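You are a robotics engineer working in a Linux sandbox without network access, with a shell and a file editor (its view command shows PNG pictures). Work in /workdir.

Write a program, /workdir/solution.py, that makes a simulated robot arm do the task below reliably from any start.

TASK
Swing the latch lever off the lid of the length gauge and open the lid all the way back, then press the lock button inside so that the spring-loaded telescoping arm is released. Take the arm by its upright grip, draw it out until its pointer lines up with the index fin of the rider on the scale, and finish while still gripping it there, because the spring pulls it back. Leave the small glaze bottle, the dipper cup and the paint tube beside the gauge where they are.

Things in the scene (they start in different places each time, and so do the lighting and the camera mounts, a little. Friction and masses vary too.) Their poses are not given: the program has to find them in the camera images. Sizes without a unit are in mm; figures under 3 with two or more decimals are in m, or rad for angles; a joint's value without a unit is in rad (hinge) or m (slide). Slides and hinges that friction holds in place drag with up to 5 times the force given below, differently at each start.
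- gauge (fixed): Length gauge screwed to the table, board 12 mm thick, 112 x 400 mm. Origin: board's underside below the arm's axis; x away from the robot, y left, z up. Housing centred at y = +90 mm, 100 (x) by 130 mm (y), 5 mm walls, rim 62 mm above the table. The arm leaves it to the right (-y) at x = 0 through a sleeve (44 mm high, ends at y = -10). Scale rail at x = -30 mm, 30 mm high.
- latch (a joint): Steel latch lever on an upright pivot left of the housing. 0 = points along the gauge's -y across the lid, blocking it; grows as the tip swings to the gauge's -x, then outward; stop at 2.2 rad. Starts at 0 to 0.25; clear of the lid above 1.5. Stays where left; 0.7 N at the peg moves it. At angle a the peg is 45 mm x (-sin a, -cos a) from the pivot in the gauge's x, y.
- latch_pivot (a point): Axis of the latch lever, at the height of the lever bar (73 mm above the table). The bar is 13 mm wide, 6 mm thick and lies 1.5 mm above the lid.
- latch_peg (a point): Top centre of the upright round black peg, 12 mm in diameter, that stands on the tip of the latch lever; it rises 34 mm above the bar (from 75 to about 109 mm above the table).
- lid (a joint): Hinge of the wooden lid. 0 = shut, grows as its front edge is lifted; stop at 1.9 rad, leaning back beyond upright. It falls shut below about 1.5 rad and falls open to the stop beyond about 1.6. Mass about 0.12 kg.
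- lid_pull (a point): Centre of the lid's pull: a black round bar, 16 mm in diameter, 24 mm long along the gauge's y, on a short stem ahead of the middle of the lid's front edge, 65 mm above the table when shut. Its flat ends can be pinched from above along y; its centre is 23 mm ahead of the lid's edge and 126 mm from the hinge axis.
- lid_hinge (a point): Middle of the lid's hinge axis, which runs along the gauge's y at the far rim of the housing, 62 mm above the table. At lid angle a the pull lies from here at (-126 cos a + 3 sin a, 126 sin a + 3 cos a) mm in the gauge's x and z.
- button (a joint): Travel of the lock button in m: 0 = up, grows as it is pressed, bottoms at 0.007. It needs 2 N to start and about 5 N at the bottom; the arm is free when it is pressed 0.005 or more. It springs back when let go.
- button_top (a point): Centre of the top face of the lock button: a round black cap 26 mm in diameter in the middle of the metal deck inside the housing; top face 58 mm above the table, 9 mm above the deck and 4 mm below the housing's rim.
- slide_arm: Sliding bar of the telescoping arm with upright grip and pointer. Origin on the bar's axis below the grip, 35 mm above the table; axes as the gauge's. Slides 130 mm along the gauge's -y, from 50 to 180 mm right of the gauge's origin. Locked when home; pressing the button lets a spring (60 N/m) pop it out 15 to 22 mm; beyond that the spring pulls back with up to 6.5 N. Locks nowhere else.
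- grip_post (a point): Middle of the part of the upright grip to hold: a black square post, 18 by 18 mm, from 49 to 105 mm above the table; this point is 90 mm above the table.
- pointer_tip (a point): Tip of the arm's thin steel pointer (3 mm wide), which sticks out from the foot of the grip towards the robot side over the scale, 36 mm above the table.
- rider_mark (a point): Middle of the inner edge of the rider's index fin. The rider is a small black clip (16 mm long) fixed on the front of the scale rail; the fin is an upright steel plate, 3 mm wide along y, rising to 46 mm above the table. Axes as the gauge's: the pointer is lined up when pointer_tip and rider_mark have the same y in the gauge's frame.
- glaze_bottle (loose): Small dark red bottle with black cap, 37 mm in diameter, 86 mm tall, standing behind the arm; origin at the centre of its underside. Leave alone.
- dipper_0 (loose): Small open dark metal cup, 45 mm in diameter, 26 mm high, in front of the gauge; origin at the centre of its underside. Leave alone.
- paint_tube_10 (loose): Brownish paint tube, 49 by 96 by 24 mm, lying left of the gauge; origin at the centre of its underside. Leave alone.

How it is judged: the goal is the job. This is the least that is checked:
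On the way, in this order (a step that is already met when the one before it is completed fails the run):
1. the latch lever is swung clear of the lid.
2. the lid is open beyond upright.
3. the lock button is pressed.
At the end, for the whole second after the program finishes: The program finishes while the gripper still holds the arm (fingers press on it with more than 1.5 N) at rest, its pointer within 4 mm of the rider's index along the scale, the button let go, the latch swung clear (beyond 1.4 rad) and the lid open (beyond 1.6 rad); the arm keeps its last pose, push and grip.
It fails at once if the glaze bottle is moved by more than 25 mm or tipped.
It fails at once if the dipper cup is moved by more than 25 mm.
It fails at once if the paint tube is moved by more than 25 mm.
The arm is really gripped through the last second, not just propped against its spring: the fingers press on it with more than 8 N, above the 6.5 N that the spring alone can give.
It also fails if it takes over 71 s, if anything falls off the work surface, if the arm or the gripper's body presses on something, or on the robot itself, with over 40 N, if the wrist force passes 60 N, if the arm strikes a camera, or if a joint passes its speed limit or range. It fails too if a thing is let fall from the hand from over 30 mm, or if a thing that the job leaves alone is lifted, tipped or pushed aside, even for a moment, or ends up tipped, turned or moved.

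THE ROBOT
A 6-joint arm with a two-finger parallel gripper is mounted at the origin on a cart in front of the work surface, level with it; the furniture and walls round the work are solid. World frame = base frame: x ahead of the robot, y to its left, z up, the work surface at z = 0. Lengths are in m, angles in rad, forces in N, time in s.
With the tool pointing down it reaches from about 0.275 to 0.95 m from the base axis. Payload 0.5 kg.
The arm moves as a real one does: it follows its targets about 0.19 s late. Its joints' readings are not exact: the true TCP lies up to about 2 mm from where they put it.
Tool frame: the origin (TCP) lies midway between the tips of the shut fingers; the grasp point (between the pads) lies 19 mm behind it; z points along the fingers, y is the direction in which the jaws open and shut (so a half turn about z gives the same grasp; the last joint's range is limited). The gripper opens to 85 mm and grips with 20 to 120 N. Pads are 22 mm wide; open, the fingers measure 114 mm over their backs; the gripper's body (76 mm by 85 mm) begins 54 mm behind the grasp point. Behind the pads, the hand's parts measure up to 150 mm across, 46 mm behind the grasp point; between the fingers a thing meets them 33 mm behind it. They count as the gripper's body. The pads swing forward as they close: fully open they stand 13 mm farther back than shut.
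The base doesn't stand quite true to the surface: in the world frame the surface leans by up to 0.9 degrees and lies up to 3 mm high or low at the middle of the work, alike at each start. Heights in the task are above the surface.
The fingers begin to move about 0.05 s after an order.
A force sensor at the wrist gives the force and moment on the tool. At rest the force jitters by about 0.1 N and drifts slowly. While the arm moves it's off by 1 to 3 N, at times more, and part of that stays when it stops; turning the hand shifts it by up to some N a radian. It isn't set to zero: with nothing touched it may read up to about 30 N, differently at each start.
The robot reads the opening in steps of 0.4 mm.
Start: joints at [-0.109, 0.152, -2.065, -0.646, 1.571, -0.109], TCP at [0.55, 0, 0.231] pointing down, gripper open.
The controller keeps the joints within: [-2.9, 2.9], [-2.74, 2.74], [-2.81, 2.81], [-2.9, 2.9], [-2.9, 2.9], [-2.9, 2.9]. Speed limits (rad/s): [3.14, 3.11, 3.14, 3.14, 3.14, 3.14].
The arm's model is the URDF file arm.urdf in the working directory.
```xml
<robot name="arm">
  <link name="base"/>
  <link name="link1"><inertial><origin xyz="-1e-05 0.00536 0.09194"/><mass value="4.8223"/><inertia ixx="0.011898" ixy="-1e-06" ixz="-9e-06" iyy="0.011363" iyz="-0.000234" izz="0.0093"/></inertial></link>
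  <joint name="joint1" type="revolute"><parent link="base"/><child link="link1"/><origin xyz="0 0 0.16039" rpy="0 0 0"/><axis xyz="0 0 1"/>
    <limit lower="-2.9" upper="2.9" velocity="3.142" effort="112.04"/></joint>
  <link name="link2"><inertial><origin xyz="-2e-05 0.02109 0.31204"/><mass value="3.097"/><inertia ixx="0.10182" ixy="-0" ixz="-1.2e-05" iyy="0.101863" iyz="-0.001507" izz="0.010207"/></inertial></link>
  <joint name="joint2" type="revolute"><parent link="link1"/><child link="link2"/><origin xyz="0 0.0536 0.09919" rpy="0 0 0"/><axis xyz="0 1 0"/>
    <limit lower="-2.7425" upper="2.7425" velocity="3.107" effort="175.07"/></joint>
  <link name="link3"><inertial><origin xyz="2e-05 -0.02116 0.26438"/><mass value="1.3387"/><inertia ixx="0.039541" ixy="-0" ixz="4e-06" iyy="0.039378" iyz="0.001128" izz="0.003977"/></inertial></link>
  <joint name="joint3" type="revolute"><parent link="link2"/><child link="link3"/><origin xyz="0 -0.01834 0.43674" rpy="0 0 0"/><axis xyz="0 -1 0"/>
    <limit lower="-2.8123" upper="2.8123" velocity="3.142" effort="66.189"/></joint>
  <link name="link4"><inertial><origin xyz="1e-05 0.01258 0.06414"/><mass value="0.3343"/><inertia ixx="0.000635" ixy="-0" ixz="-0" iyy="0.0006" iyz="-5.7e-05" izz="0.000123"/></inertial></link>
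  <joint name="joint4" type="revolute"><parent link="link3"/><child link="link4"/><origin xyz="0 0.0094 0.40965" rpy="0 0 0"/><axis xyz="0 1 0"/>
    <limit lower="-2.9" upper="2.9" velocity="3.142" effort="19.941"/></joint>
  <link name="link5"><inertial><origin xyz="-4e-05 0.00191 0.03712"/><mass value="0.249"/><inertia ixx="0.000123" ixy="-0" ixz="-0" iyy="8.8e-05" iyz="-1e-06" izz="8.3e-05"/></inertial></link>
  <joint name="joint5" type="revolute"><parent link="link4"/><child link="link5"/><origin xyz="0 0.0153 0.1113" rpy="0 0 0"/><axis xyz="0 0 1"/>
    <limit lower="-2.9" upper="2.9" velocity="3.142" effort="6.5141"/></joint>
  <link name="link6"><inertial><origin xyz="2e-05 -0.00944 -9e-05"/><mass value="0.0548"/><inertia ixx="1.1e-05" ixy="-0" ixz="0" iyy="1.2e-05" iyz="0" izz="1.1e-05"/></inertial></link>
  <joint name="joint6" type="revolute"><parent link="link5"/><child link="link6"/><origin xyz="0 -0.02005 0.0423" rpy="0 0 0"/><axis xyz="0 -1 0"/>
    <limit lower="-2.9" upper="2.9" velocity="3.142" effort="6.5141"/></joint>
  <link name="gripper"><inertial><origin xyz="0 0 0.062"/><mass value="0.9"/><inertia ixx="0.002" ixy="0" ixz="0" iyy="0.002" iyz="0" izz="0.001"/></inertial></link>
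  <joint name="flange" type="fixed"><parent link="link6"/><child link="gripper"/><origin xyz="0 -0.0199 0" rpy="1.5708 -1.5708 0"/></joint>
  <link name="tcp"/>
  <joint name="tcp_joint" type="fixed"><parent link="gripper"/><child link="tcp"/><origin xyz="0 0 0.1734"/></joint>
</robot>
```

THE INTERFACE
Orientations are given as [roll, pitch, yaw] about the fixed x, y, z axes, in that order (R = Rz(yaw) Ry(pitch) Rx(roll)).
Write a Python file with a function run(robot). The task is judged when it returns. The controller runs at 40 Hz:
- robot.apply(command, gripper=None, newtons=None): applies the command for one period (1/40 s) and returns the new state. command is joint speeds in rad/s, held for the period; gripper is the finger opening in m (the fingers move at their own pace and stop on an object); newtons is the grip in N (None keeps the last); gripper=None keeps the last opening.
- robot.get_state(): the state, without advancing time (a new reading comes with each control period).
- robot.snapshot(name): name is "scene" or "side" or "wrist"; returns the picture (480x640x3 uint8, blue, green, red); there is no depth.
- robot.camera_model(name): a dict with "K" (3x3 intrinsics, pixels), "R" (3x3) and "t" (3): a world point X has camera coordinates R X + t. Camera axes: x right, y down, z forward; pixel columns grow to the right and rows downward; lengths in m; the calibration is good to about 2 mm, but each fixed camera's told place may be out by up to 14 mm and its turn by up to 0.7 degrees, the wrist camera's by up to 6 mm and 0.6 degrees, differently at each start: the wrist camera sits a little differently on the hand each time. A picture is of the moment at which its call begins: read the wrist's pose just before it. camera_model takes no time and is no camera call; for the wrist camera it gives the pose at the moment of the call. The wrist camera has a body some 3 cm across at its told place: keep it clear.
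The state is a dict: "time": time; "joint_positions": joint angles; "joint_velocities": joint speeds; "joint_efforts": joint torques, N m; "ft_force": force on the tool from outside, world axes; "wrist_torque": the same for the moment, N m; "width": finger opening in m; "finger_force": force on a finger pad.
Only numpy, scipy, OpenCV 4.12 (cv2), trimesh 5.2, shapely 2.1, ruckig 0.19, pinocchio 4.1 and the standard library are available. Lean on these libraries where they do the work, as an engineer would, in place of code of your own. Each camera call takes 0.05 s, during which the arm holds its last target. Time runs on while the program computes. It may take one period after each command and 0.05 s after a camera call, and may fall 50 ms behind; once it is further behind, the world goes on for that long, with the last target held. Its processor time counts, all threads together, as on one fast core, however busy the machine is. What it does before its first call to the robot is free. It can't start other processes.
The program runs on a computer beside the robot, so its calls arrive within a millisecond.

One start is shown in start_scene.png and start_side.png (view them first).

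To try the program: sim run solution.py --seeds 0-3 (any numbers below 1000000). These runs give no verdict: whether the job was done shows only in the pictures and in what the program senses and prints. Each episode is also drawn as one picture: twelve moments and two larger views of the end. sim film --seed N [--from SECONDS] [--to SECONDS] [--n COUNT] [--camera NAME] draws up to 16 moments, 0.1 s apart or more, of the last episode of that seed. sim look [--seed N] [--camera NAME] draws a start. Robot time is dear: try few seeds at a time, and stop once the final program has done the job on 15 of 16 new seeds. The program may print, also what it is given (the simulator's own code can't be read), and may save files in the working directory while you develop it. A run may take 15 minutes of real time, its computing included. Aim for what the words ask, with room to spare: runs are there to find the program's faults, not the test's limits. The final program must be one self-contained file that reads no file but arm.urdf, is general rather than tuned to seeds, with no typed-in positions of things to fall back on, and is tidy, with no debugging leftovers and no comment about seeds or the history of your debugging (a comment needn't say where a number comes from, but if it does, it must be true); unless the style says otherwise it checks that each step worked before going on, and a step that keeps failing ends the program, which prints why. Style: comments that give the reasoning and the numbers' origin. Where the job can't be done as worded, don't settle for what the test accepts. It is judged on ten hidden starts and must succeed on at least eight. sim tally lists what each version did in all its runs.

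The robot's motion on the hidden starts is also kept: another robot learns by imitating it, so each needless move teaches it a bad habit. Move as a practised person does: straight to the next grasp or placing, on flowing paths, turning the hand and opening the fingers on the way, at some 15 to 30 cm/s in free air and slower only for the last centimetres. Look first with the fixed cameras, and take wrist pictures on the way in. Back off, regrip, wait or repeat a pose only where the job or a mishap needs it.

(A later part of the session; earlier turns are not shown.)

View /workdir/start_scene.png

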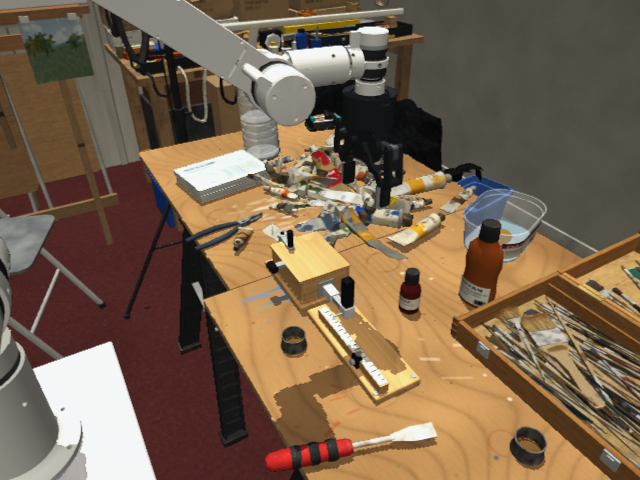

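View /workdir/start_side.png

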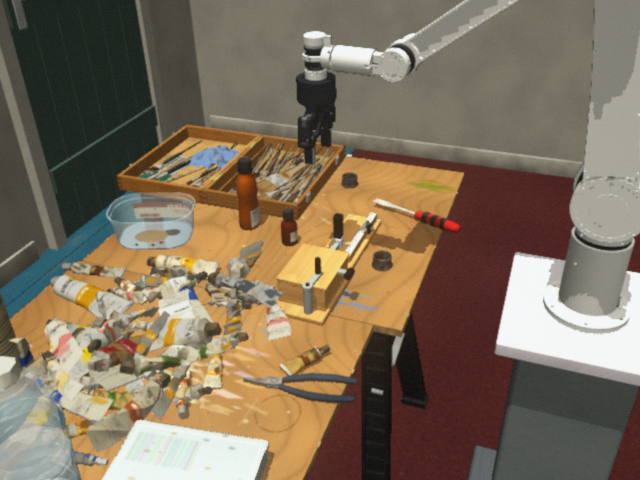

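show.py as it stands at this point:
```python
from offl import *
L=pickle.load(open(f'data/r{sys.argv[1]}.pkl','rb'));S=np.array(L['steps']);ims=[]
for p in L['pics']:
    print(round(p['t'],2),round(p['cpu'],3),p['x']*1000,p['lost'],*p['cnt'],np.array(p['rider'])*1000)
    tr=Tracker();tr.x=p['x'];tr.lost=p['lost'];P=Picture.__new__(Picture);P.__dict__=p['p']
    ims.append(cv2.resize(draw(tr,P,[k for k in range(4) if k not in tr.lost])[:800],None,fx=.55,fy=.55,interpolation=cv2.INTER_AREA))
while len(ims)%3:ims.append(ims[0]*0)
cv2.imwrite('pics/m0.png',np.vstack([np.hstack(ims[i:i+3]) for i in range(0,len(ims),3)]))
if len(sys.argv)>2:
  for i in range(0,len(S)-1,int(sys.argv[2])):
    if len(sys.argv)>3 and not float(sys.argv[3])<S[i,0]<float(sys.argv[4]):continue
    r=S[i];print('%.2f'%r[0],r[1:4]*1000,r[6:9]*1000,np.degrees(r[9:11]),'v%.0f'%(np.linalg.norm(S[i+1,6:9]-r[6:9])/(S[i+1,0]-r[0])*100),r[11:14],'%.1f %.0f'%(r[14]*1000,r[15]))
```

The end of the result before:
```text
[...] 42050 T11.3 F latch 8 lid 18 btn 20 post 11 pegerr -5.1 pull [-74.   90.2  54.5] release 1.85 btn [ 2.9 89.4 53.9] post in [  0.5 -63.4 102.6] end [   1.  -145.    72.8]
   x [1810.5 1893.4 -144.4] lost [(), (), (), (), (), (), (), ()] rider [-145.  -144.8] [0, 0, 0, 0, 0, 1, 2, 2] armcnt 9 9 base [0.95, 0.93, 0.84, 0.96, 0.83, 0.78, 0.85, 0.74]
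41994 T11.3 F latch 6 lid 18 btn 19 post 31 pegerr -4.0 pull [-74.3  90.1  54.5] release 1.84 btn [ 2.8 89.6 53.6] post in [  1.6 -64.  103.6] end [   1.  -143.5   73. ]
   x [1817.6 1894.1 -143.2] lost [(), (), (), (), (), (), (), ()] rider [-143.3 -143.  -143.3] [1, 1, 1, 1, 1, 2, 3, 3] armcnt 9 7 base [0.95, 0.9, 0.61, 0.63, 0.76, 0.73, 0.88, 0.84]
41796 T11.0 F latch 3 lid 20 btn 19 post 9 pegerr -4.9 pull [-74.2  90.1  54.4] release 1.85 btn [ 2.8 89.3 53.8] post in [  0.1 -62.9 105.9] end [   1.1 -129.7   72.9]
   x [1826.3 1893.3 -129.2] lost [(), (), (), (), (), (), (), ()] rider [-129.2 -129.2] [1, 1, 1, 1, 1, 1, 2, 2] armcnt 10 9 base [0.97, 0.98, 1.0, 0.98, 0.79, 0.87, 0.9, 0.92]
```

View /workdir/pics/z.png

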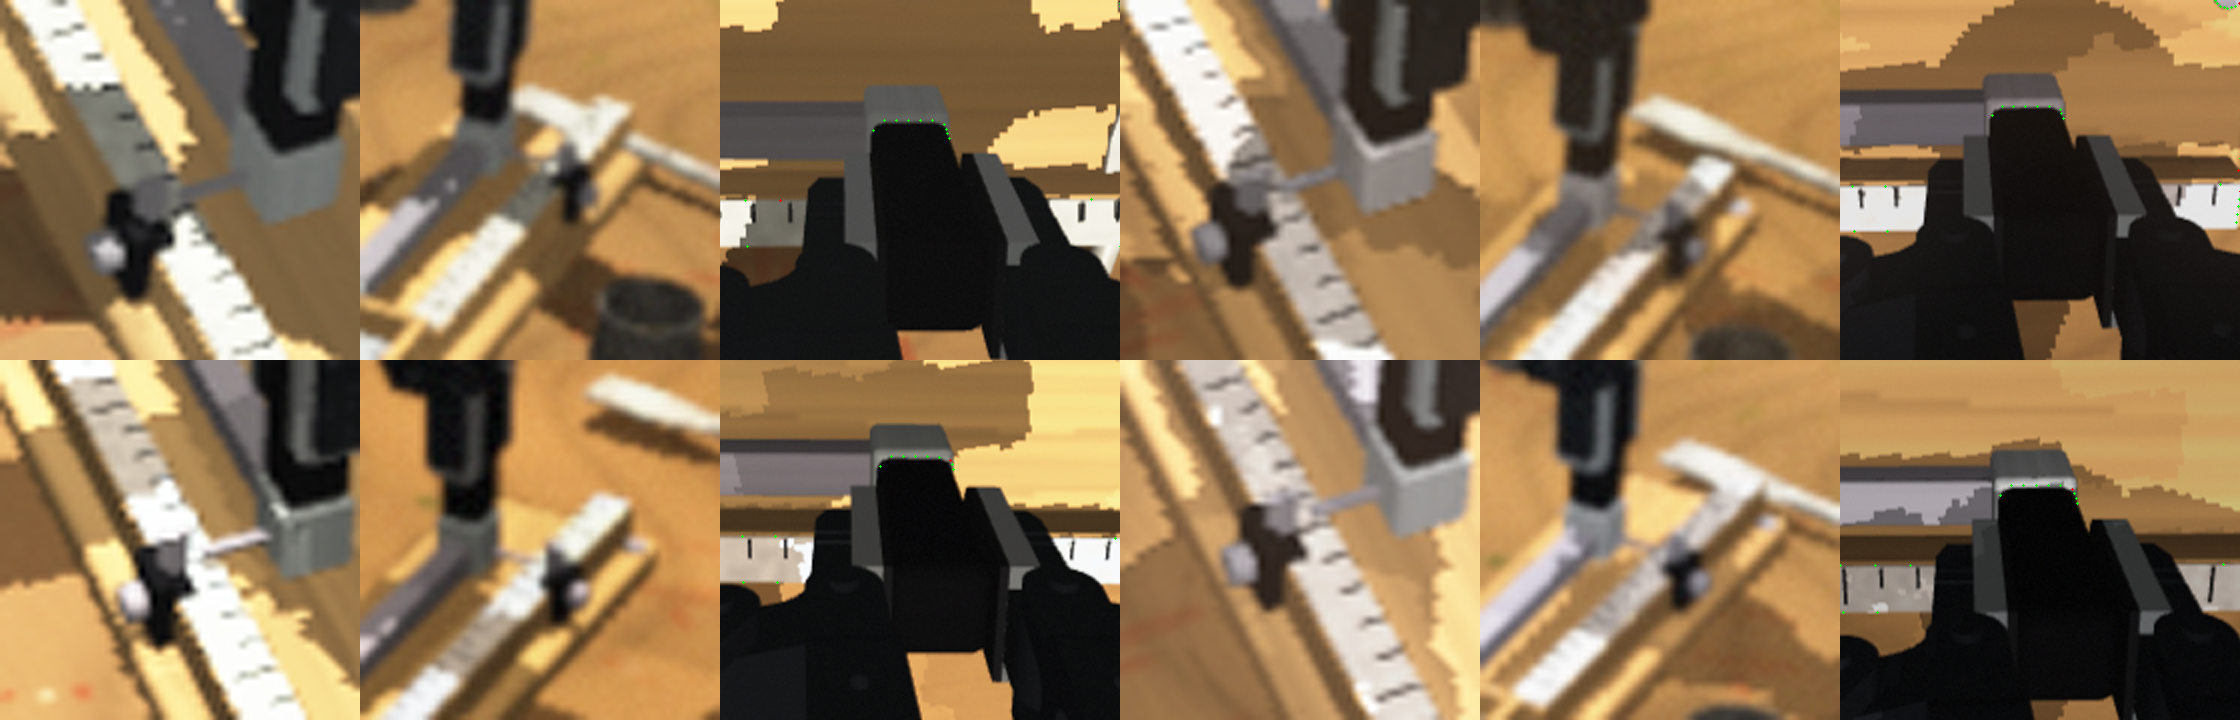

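```bash
cd /workdir; python3 show.py 41994 1 9.4 11.4 | tail -72; python3 show.py 41831 1 7.4 8.3 | tail -36
```

View /workdir/pics/m0.png

```text
9.52 [  0.  -68.5  89.8] [ -0.4 -59.9 118.1] [0.1 0.5] v16 [ 0.5 -0.9 -1.1] 49.9 0
9.54 [  0.  -68.5  86.3] [  0.2 -61.3 114.4] [0.1 0.4] v15 [ 0.6 -0.9 -1.6] 49.9 0
9.57 [  0.  -68.5  82.8] [  0.7 -62.5 110.8] [0.1 0.4] v15 [ 0.6 -0.8 -1.3] 49.9 0
9.59 [  0.  -68.5  79.4] [  1.3 -63.3 107.2] [0.1 0.3] v15 [ 0.4 -0.9 -0.6] 49.9 0
9.62 [  0.  -68.5  76.3] [  1.6 -64.  103.6] [0.1 0.3] v15 [ 0.7 -0.8 -0.4] 49.9 0
9.64 [  0.  -68.5  74. ] [  1.7 -64.5  99.9] [0.1 0.3] v15 [ 0.7 -0.7 -0.6] 49.9 0
9.67 [  0.  -68.5  72.3] [  1.8 -64.9  96.3] [0.1 0.2] v14 [ 0.8 -0.7 -0.5] 49.9 0
9.69 [  0.  -68.5  71.5] [  1.7 -65.2  92.7] [0.1 0.2] v14 [ 0.9 -0.5 -0.5] 49.9 0
9.72 [  0.  -68.5  71. ] [  1.5 -65.5  89.2] [0.1 0.1] v13 [ 1.2 -0.1 -0.9] 49.9 0
9.74 [  0.  -68.5  71. ] [  1.3 -65.6  85.9] [0.1 0.1] v12 [ 1.4 -0.3 -1.2] 49.9 0
9.77 [  0.  -68.5  71. ] [  1.  -65.8  82.8] [ 0.1 -0. ] v11 [ 1.3 -0.7 -1.1] 49.9 0
9.79 [  0.  -68.5  71. ] [  0.7 -66.   80.2] [ 0.1 -0.1] v9 [ 1.2 -0.7 -1.4] 49.9 0
9.82 [  0.  -68.5  71. ] [  0.5 -66.1  77.9] [ 0.1 -0.1] v7 [ 0.6 -0.5 -1.6] 49.9 0
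9.84 [  0.  -68.5  71. ] [  0.3 -66.3  76.2] [ 0.1 -0.1] v5 [-0.3  0.   0.1] 49.9 0
9.87 [  0.  -68.5  71. ] [  0.2 -66.5  74.8] [ 0.1 -0.1] v4 [-0.3  0.3  0.2] 49.9 0
9.89 [  0.  -68.5  71. ] [  0.2 -66.7  73.9] [ 0.1 -0.1] v2 [-0.4  0.5  0.2] 47.6 0
9.92 [  0.  -68.5  71. ] [  0.3 -66.8  73.3] [ 0.1 -0.1] v2 [-0.3  0.6  0.1] 44.1 0
9.94 [  0.  -68.5  71. ] [  0.4 -67.   73. ] [ 0.1 -0. ] v1 [-0.2  0.4  0. ] 40.6 0
9.97 [  0.  -68.5  71. ] [  0.6 -67.1  72.8] [0.1 0. ] v1 [-0.1  0.4  0. ] 36.8 0
9.99 [  0.  -68.5  71. ] [  0.8 -67.3  72.8] [0.1 0.1] v1 [-0.   0.3  0.2] 32.9 0
10.02 [  0.  -68.5  71. ] [  0.9 -67.4  72.8] [0.1 0.1] v1 [0.  0.3 0.3] 29.4 0
10.04 [  0.  -68.5  71. ] [  1.  -67.5  72.9] [0.1 0.1] v1 [0.  0.3 0.5] 25.5 0
10.07 [  0.  -68.5  71. ] [  1.1 -67.6  72.9] [0.1 0.2] v0 [0.1 0.3 0.5] 21.7 0
10.09 [  0.  -68.5  71. ] [  1.2 -67.6  72.9] [0.  0.2] v1 [-0.2  2.8  1.1] 17.8 1
10.12 [  0.  -68.5  71. ] [  1.2 -67.7  72.9] [0.  0.2] v0 [-2.5  1.7  4.6] 17.4 45
10.14 [ -0.1 -69.1  71.3] [  1.2 -67.8  72.9] [0.  0.2] v0 [-3.1  1.1  5.7] 17.4 45
10.17 [ -0.1 -69.9  71.4] [  1.2 -67.8  73. ] [0.  0.2] v0 [-3.3  0.9  6. ] 17.4 45
10.19 [ -0.2 -71.6  71.5] [  1.2 -67.9  73. ] [0.  0.2] v0 [-3.3  0.8  6. ] 17.4 45
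10.22 [ -0.2 -74.   71.6] [  1.2 -68.   73. ] [0.  0.3] v1 [-3.3  0.7  6.3] 17.4 45
10.24 [ -0.2 -77.1  71.7] [  1.2 -68.2  72.9] [0.1 0.3] v2 [-3.7  0.7  6.7] 17.4 45
10.27 [ -0.3 -80.9  71.8] [  1.3 -68.6  72.9] [0.1 0.3] v3 [-4.3  0.9  7.6] 17.4 46
10.29 [ -0.4 -85.1  72. ] [  1.3 -69.3  72.9] [0.1 0.3] v4 [-5.5  1.1  9.3] 17.4 46
10.32 [ -0.5 -89.4  72.3] [  1.3 -70.3  72.9] [0.1 0.3] v6 [-7.1  1.6 12.3] 17.4 46
10.34 [ -0.8 -93.6  72.8] [  1.3 -71.7  72.8] [0.1 0.3] v7 [-9.5  1.9 16.7] 17.4 47
10.37 [ -1.1 -97.9  73.4] [  1.4 -73.6  72.8] [0.1 0.3] v9 [-12.6   2.   22. ] 17.4 48
10.39 [  -1.6 -102.1   74.2] [  1.4 -75.9  72.8] [0.1 0.3] v11 [-14.9   2.1  26.3] 17.4 49
10.42 [  -2.  -106.4   75.1] [  1.4 -78.5  72.8] [0.2 0.3] v12 [-14.7   2.7  26.6] 17.4 49
10.44 [  -2.3 -110.6   75.6] [  1.3 -81.5  72.9] [0.2 0.3] v13 [-11.8   3.2  22.5] 17.4 47
10.47 [  -2.2 -114.9   75.7] [  1.2 -84.7  72.9] [0.2 0.3] v14 [-6.6  3.5 14.7] 17.4 46
10.49 [  -1.9 -119.1   75.3] [  1.1 -88.3  73. ] [0.1 0.2] v15 [-1.1  3.6  6.2] 17.4 44
10.52 [  -1.5 -123.4   74.7] [  1.1 -92.   73. ] [0.1 0.2] v15 [ 3.7  3.6 -1.5] 17.4 43
10.54 [  -1.4 -127.6   74.4] [  1.  -95.8  73.1] [0.1 0.2] v16 [ 8.4  3.5 -7.6] 17.4 42
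10.57 [  -0.8 -131.8   73.8] [  1.  -99.7  73.1] [0.1 0.2] v16 [ 10.9   3.6 -11.2] 17.4 42
10.59 [  -0.5 -135.4   73.3] [   1.  -103.7   73.1] [0.1 0.2] v16 [ 11.8   3.7 -12.1] 17.4 42
10.62 [  -0.2 -138.4   73. ] [   1.  -107.7   73. ] [0.1 0.2] v16 [ 11.1   4.2 -11. ] 17.4 43
10.64 [  -0.1 -140.6   73. ] [   1.  -111.8   73. ] [0.1 0.2] v16 [ 9.1  4.8 -7.8] 17.4 44
10.67 [  -0.1 -142.2   73.1] [   1.1 -115.7   72.9] [0.1 0.1] v15 [ 6.1  5.1 -3.5] 17.4 44
10.69 [  -0.3 -142.8   73.4] [   1.1 -119.5   72.9] [0.1 0.1] v14 [2.7 4.8 0.8] 17.4 45
10.72 [  -0.5 -143.3   73.5] [   1.1 -123.1   72.9] [0.1 0.1] v13 [0.5 4.7 4.5] 17.4 45
10.74 [  -0.5 -143.3   73.5] [   1.1 -126.4   72.9] [0.1 0.1] v12 [-0.7  5.1  6.2] 17.4 46
10.77 [  -0.5 -143.4   73.5] [   1.1 -129.4   72.9] [0.  0.1] v10 [-0.1  5.1  5.7] 17.4 45
10.79 [  -0.5 -143.5   73.5] [   1.1 -131.9   72.9] [0.  0.1] v9 [0.7 4.9 4.4] 17.4 45
10.82 [  -0.5 -143.6   73.5] [   1.1 -134.1   72.9] [0.  0.1] v7 [1.3 5.  3.6] 17.4 45
10.84 [  -0.5 -143.7   73.5] [   1.1 -135.8   72.9] [0.  0.1] v6 [1.8 4.9 2.6] 17.4 45
10.87 [  -0.5 -143.8   73.5] [   1.  -137.3   72.9] [0.  0.1] v5 [3.  4.6 1. ] 17.4 44
10.89 [  -0.5 -143.9   73.5] [   1.  -138.4   72.9] [0.  0.1] v4 [ 4.3  4.5 -1. ] 17.4 44
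10.92 [  -0.5 -144.    73.5] [   1.  -139.3   73. ] [0.  0.1] v3 [ 5.3  4.6 -2.3] 17.4 44
10.94 [  -0.5 -144.1   73.5] [   1.  -140.1   72.9] [0.  0.1] v2 [ 6.1  4.6 -3.3] 17.4 44
10.97 [  -0.5 -144.2   73.5] [   1.  -140.7   72.9] [0.  0.1] v2 [ 6.5  4.8 -3.8] 17.4 44
10.99 [  -0.5 -144.3   73.5] [   1.  -141.1   72.9] [0.  0.1] v2 [ 6.7  4.9 -4.1] 17.4 44
11.02 [  -0.5 -144.4   73.5] [   1.  -141.5   72.9] [0.  0.1] v1 [ 6.8  4.9 -4.3] 17.4 44
11.04 [  -0.5 -144.5   73.5] [   1.  -141.9   72.9] [0.  0.1] v1 [ 7.   5.  -4.3] 17.4 44
11.07 [  -0.5 -144.6   73.5] [   1.  -142.1   73. ] [0.  0.1] v1 [ 7.2  5.1 -4.5] 17.4 44
11.09 [  -0.5 -144.7   73.5] [   1.  -142.4   72.9] [0.  0.1] v1 [ 7.3  5.1 -4.7] 17.4 44
11.12 [  -0.5 -144.8   73.5] [   1.  -142.6   73. ] [0.1 0.1] v1 [ 7.5  5.1 -4.8] 17.4 44
11.14 [  -0.5 -144.8   73.5] [   1.  -142.7   73. ] [0.1 0.1] v1 [ 7.5  5.2 -5. ] 17.4 44
11.17 [  -0.5 -144.8   73.5] [   1.  -142.9   73. ] [0.1 0.1] v1 [ 7.5  5.2 -5.1] 17.4 44
11.19 [  -0.5 -144.8   73.5] [   1. -143.   73.] [0.1 0.1] v0 [ 7.6  5.1 -5.2] 17.4 44
11.22 [  -0.5 -144.8   73.5] [   1.  -143.1   73. ] [0.1 0.1] v0 [ 7.6  5.  -5.3] 17.4 44
11.24 [  -0.5 -144.8   73.5] [   1.  -143.2   73. ] [0.1 0.1] v0 [ 7.7  5.1 -5.4] 17.4 44
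11.27 [  -0.5 -144.8   73.5] [   1.  -143.3   73. ] [0.1 0.1] v0 [ 7.7  5.1 -5.4] 17.4 44
11.29 [  -0.5 -144.8   73.5] [   1.  -143.4   73. ] [0.1 0.1] v0 [ 7.6  5.1 -5.4] 17.4 44
11.28 0.008 [1826.4 1891.9 -139.6  503.3  -41.9   -2.7   10.     6.   -86.4    0.6    0.1   -3.9   -3.6   -3.7   -4.8] set() [  0   0  10 145   0] [  0   0  10 109   0] [-140.2]
7.42 [ 0.  90.  60.7] [ 4.4 87.8 89.6] [-0.2 12. ] v18 [-0.   0.3 -1. ] 0.0 0
7.45 [ 0.  90.  59.3] [ 4.  87.8 85. ] [-0.2 12. ] v16 [-0.   0.3 -0.7] 0.0 0
7.47 [ 0.  90.  58.2] [ 3.7 87.8 81. ] [-0.2 12. ] v15 [ 0.4  0.3 -0.5] 0.0 0
7.50 [ 0.  90.  57.2] [ 3.5 87.8 77.3] [-0.2 12. ] v13 [ 0.8  0.2 -0.5] 0.0 0
7.53 [ 0.  90.  56.2] [ 3.4 87.8 74. ] [-0.2 12. ] v12 [ 1.  -0.  -0.8] 0.0 0
7.55 [ 0.  90.  55.2] [ 3.2 87.7 71. ] [-0.2 12. ] v10 [ 0.7 -0.2 -1.1] 0.0 0
7.58 [ 0.  90.  54.2] [ 3.1 87.7 68.4] [-0.2 12. ] v9 [ 0.5 -0.2 -0.9] 0.0 0
7.60 [ 0.  90.  53.6] [ 3.  87.7 66.2] [-0.2 12. ] v8 [ 0.3 -0.3 -0.6] 0.0 0
7.62 [ 0.  90.  53.1] [ 3.  87.7 64.3] [-0.2 12.1] v7 [ 0.4 -0.1 -0.7] 0.0 0
7.65 [ 0. 90. 53.] [ 2.9 87.8 62.7] [-0.2 12.1] v6 [ 0.3 -0.3 -0.4] 0.0 0
7.67 [ 0.  90.  52.8] [ 2.9 87.9 61.2] [-0.2 12.1] v4 [ 0.2 -0.4 -0.2] 0.0 0
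7.70 [ 0.  90.  52.6] [ 2.9 87.9 60.2] [-0.2 12.2] v4 [-0.3 -0.8  1.4] 0.0 1
7.72 [ 0.  90.  52.4] [ 2.9 88.  59.3] [-0.2 12.2] v3 [-0.5 -1.5  2.3] 0.0 2
7.75 [ 0.  90.  52.2] [ 2.9 88.  58.5] [-0.2 12.3] v3 [-0.5 -1.9  2.6] 0.0 2
7.78 [ 0. 90. 52.] [ 2.9 88.  57.8] [-0.2 12.3] v2 [-0.4 -2.6  2.8] 0.0 2
7.80 [ 0.  90.  51.8] [ 2.9 88.1 57.3] [-0.1 12.3] v2 [-0.3 -3.4  3.3] 0.0 2
7.83 [ 0.  90.  51.6] [ 2.9 88.1 56.8] [-0.1 12.4] v2 [-0.1 -3.9  3.6] 0.0 2
7.85 [ 0.  90.  51.4] [ 2.8 88.1 56.4] [-0.1 12.4] v2 [ 0.1 -4.2  3.9] 0.0 2
7.88 [ 0.  90.  51.2] [ 2.8 88.3 56.1] [-0.1 12.4] v1 [ 0.5 -4.1  3.9] 0.0 2
7.90 [ 0. 90. 51.] [ 2.8 88.4 55.7] [-0.1 12.4] v1 [ 0.7 -4.   4. ] 0.0 2
7.92 [ 0.  90.  50.8] [ 2.7 88.6 55.4] [-0.1 12.4] v1 [ 0.9 -4.   4.1] 0.0 2
7.95 [ 0.  90.  50.6] [ 2.7 88.7 55.1] [-0.1 12.4] v1 [ 1.1 -3.9  4.2] 0.0 2
7.97 [ 0.  90.  50.4] [ 2.7 88.8 54.7] [-0.1 12.4] v1 [ 1.3 -3.8  4.1] 0.0 2
8.00 [ 0.  90.  50.2] [ 2.6 88.9 54.4] [-0.1 12.4] v1 [ 1.4 -3.8  4.2] 0.0 2
8.03 [ 0. 90. 50.] [ 2.5 89.  54.1] [-0.1 12.4] v1 [ 1.6 -3.9  4.6] 0.0 2
8.05 [ 0.  90.  49.8] [ 2.6 89.1 54. ] [-0.  12.4] v0 [ 1.1 -4.7  7. ] 0.0 5
8.07 [ 0.  90.  49.6] [ 2.7 89.1 53.9] [-0.  12.5] v0 [-0.7 -5.5  9.7] 0.0 6
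8.10 [ 0.  90.  50.2] [ 2.7 89.1 53.8] [-0.  12.5] v0 [-2.5 -6.1 12.4] 0.0 8
8.12 [ 0. 90. 51.] [ 2.7 89.1 53.7] [-0.  12.6] v0 [-3.7 -6.5 14.6] 0.0 8
8.15 [ 0.  90.  52.7] [ 2.7 89.1 53.7] [-0.  12.6] v0 [-4.6 -6.7 16.1] 0.0 9
8.18 [ 0.  90.  55.1] [ 2.7 89.1 53.7] [-0.  12.6] v0 [-4.9 -6.7 16.7] 0.0 9
8.20 [ 0.  90.  58.2] [ 2.7 89.1 53.7] [-0.  12.6] v0 [-4.8 -6.8 17.1] 0.0 9
8.22 [ 0. 90. 62.] [ 2.7 89.1 53.7] [-0.  12.6] v0 [-4.8 -6.8 17.2] 0.0 9
8.25 [ 0.  90.  66.4] [ 2.7 89.1 53.8] [-0.  12.6] v1 [-4.4 -6.6 16.4] 0.0 8
8.28 [ 0.  90.  71.6] [ 2.6 89.1 53.9] [-0.  12.5] v2 [-1.6 -6.2 13.3] 0.0 5
```

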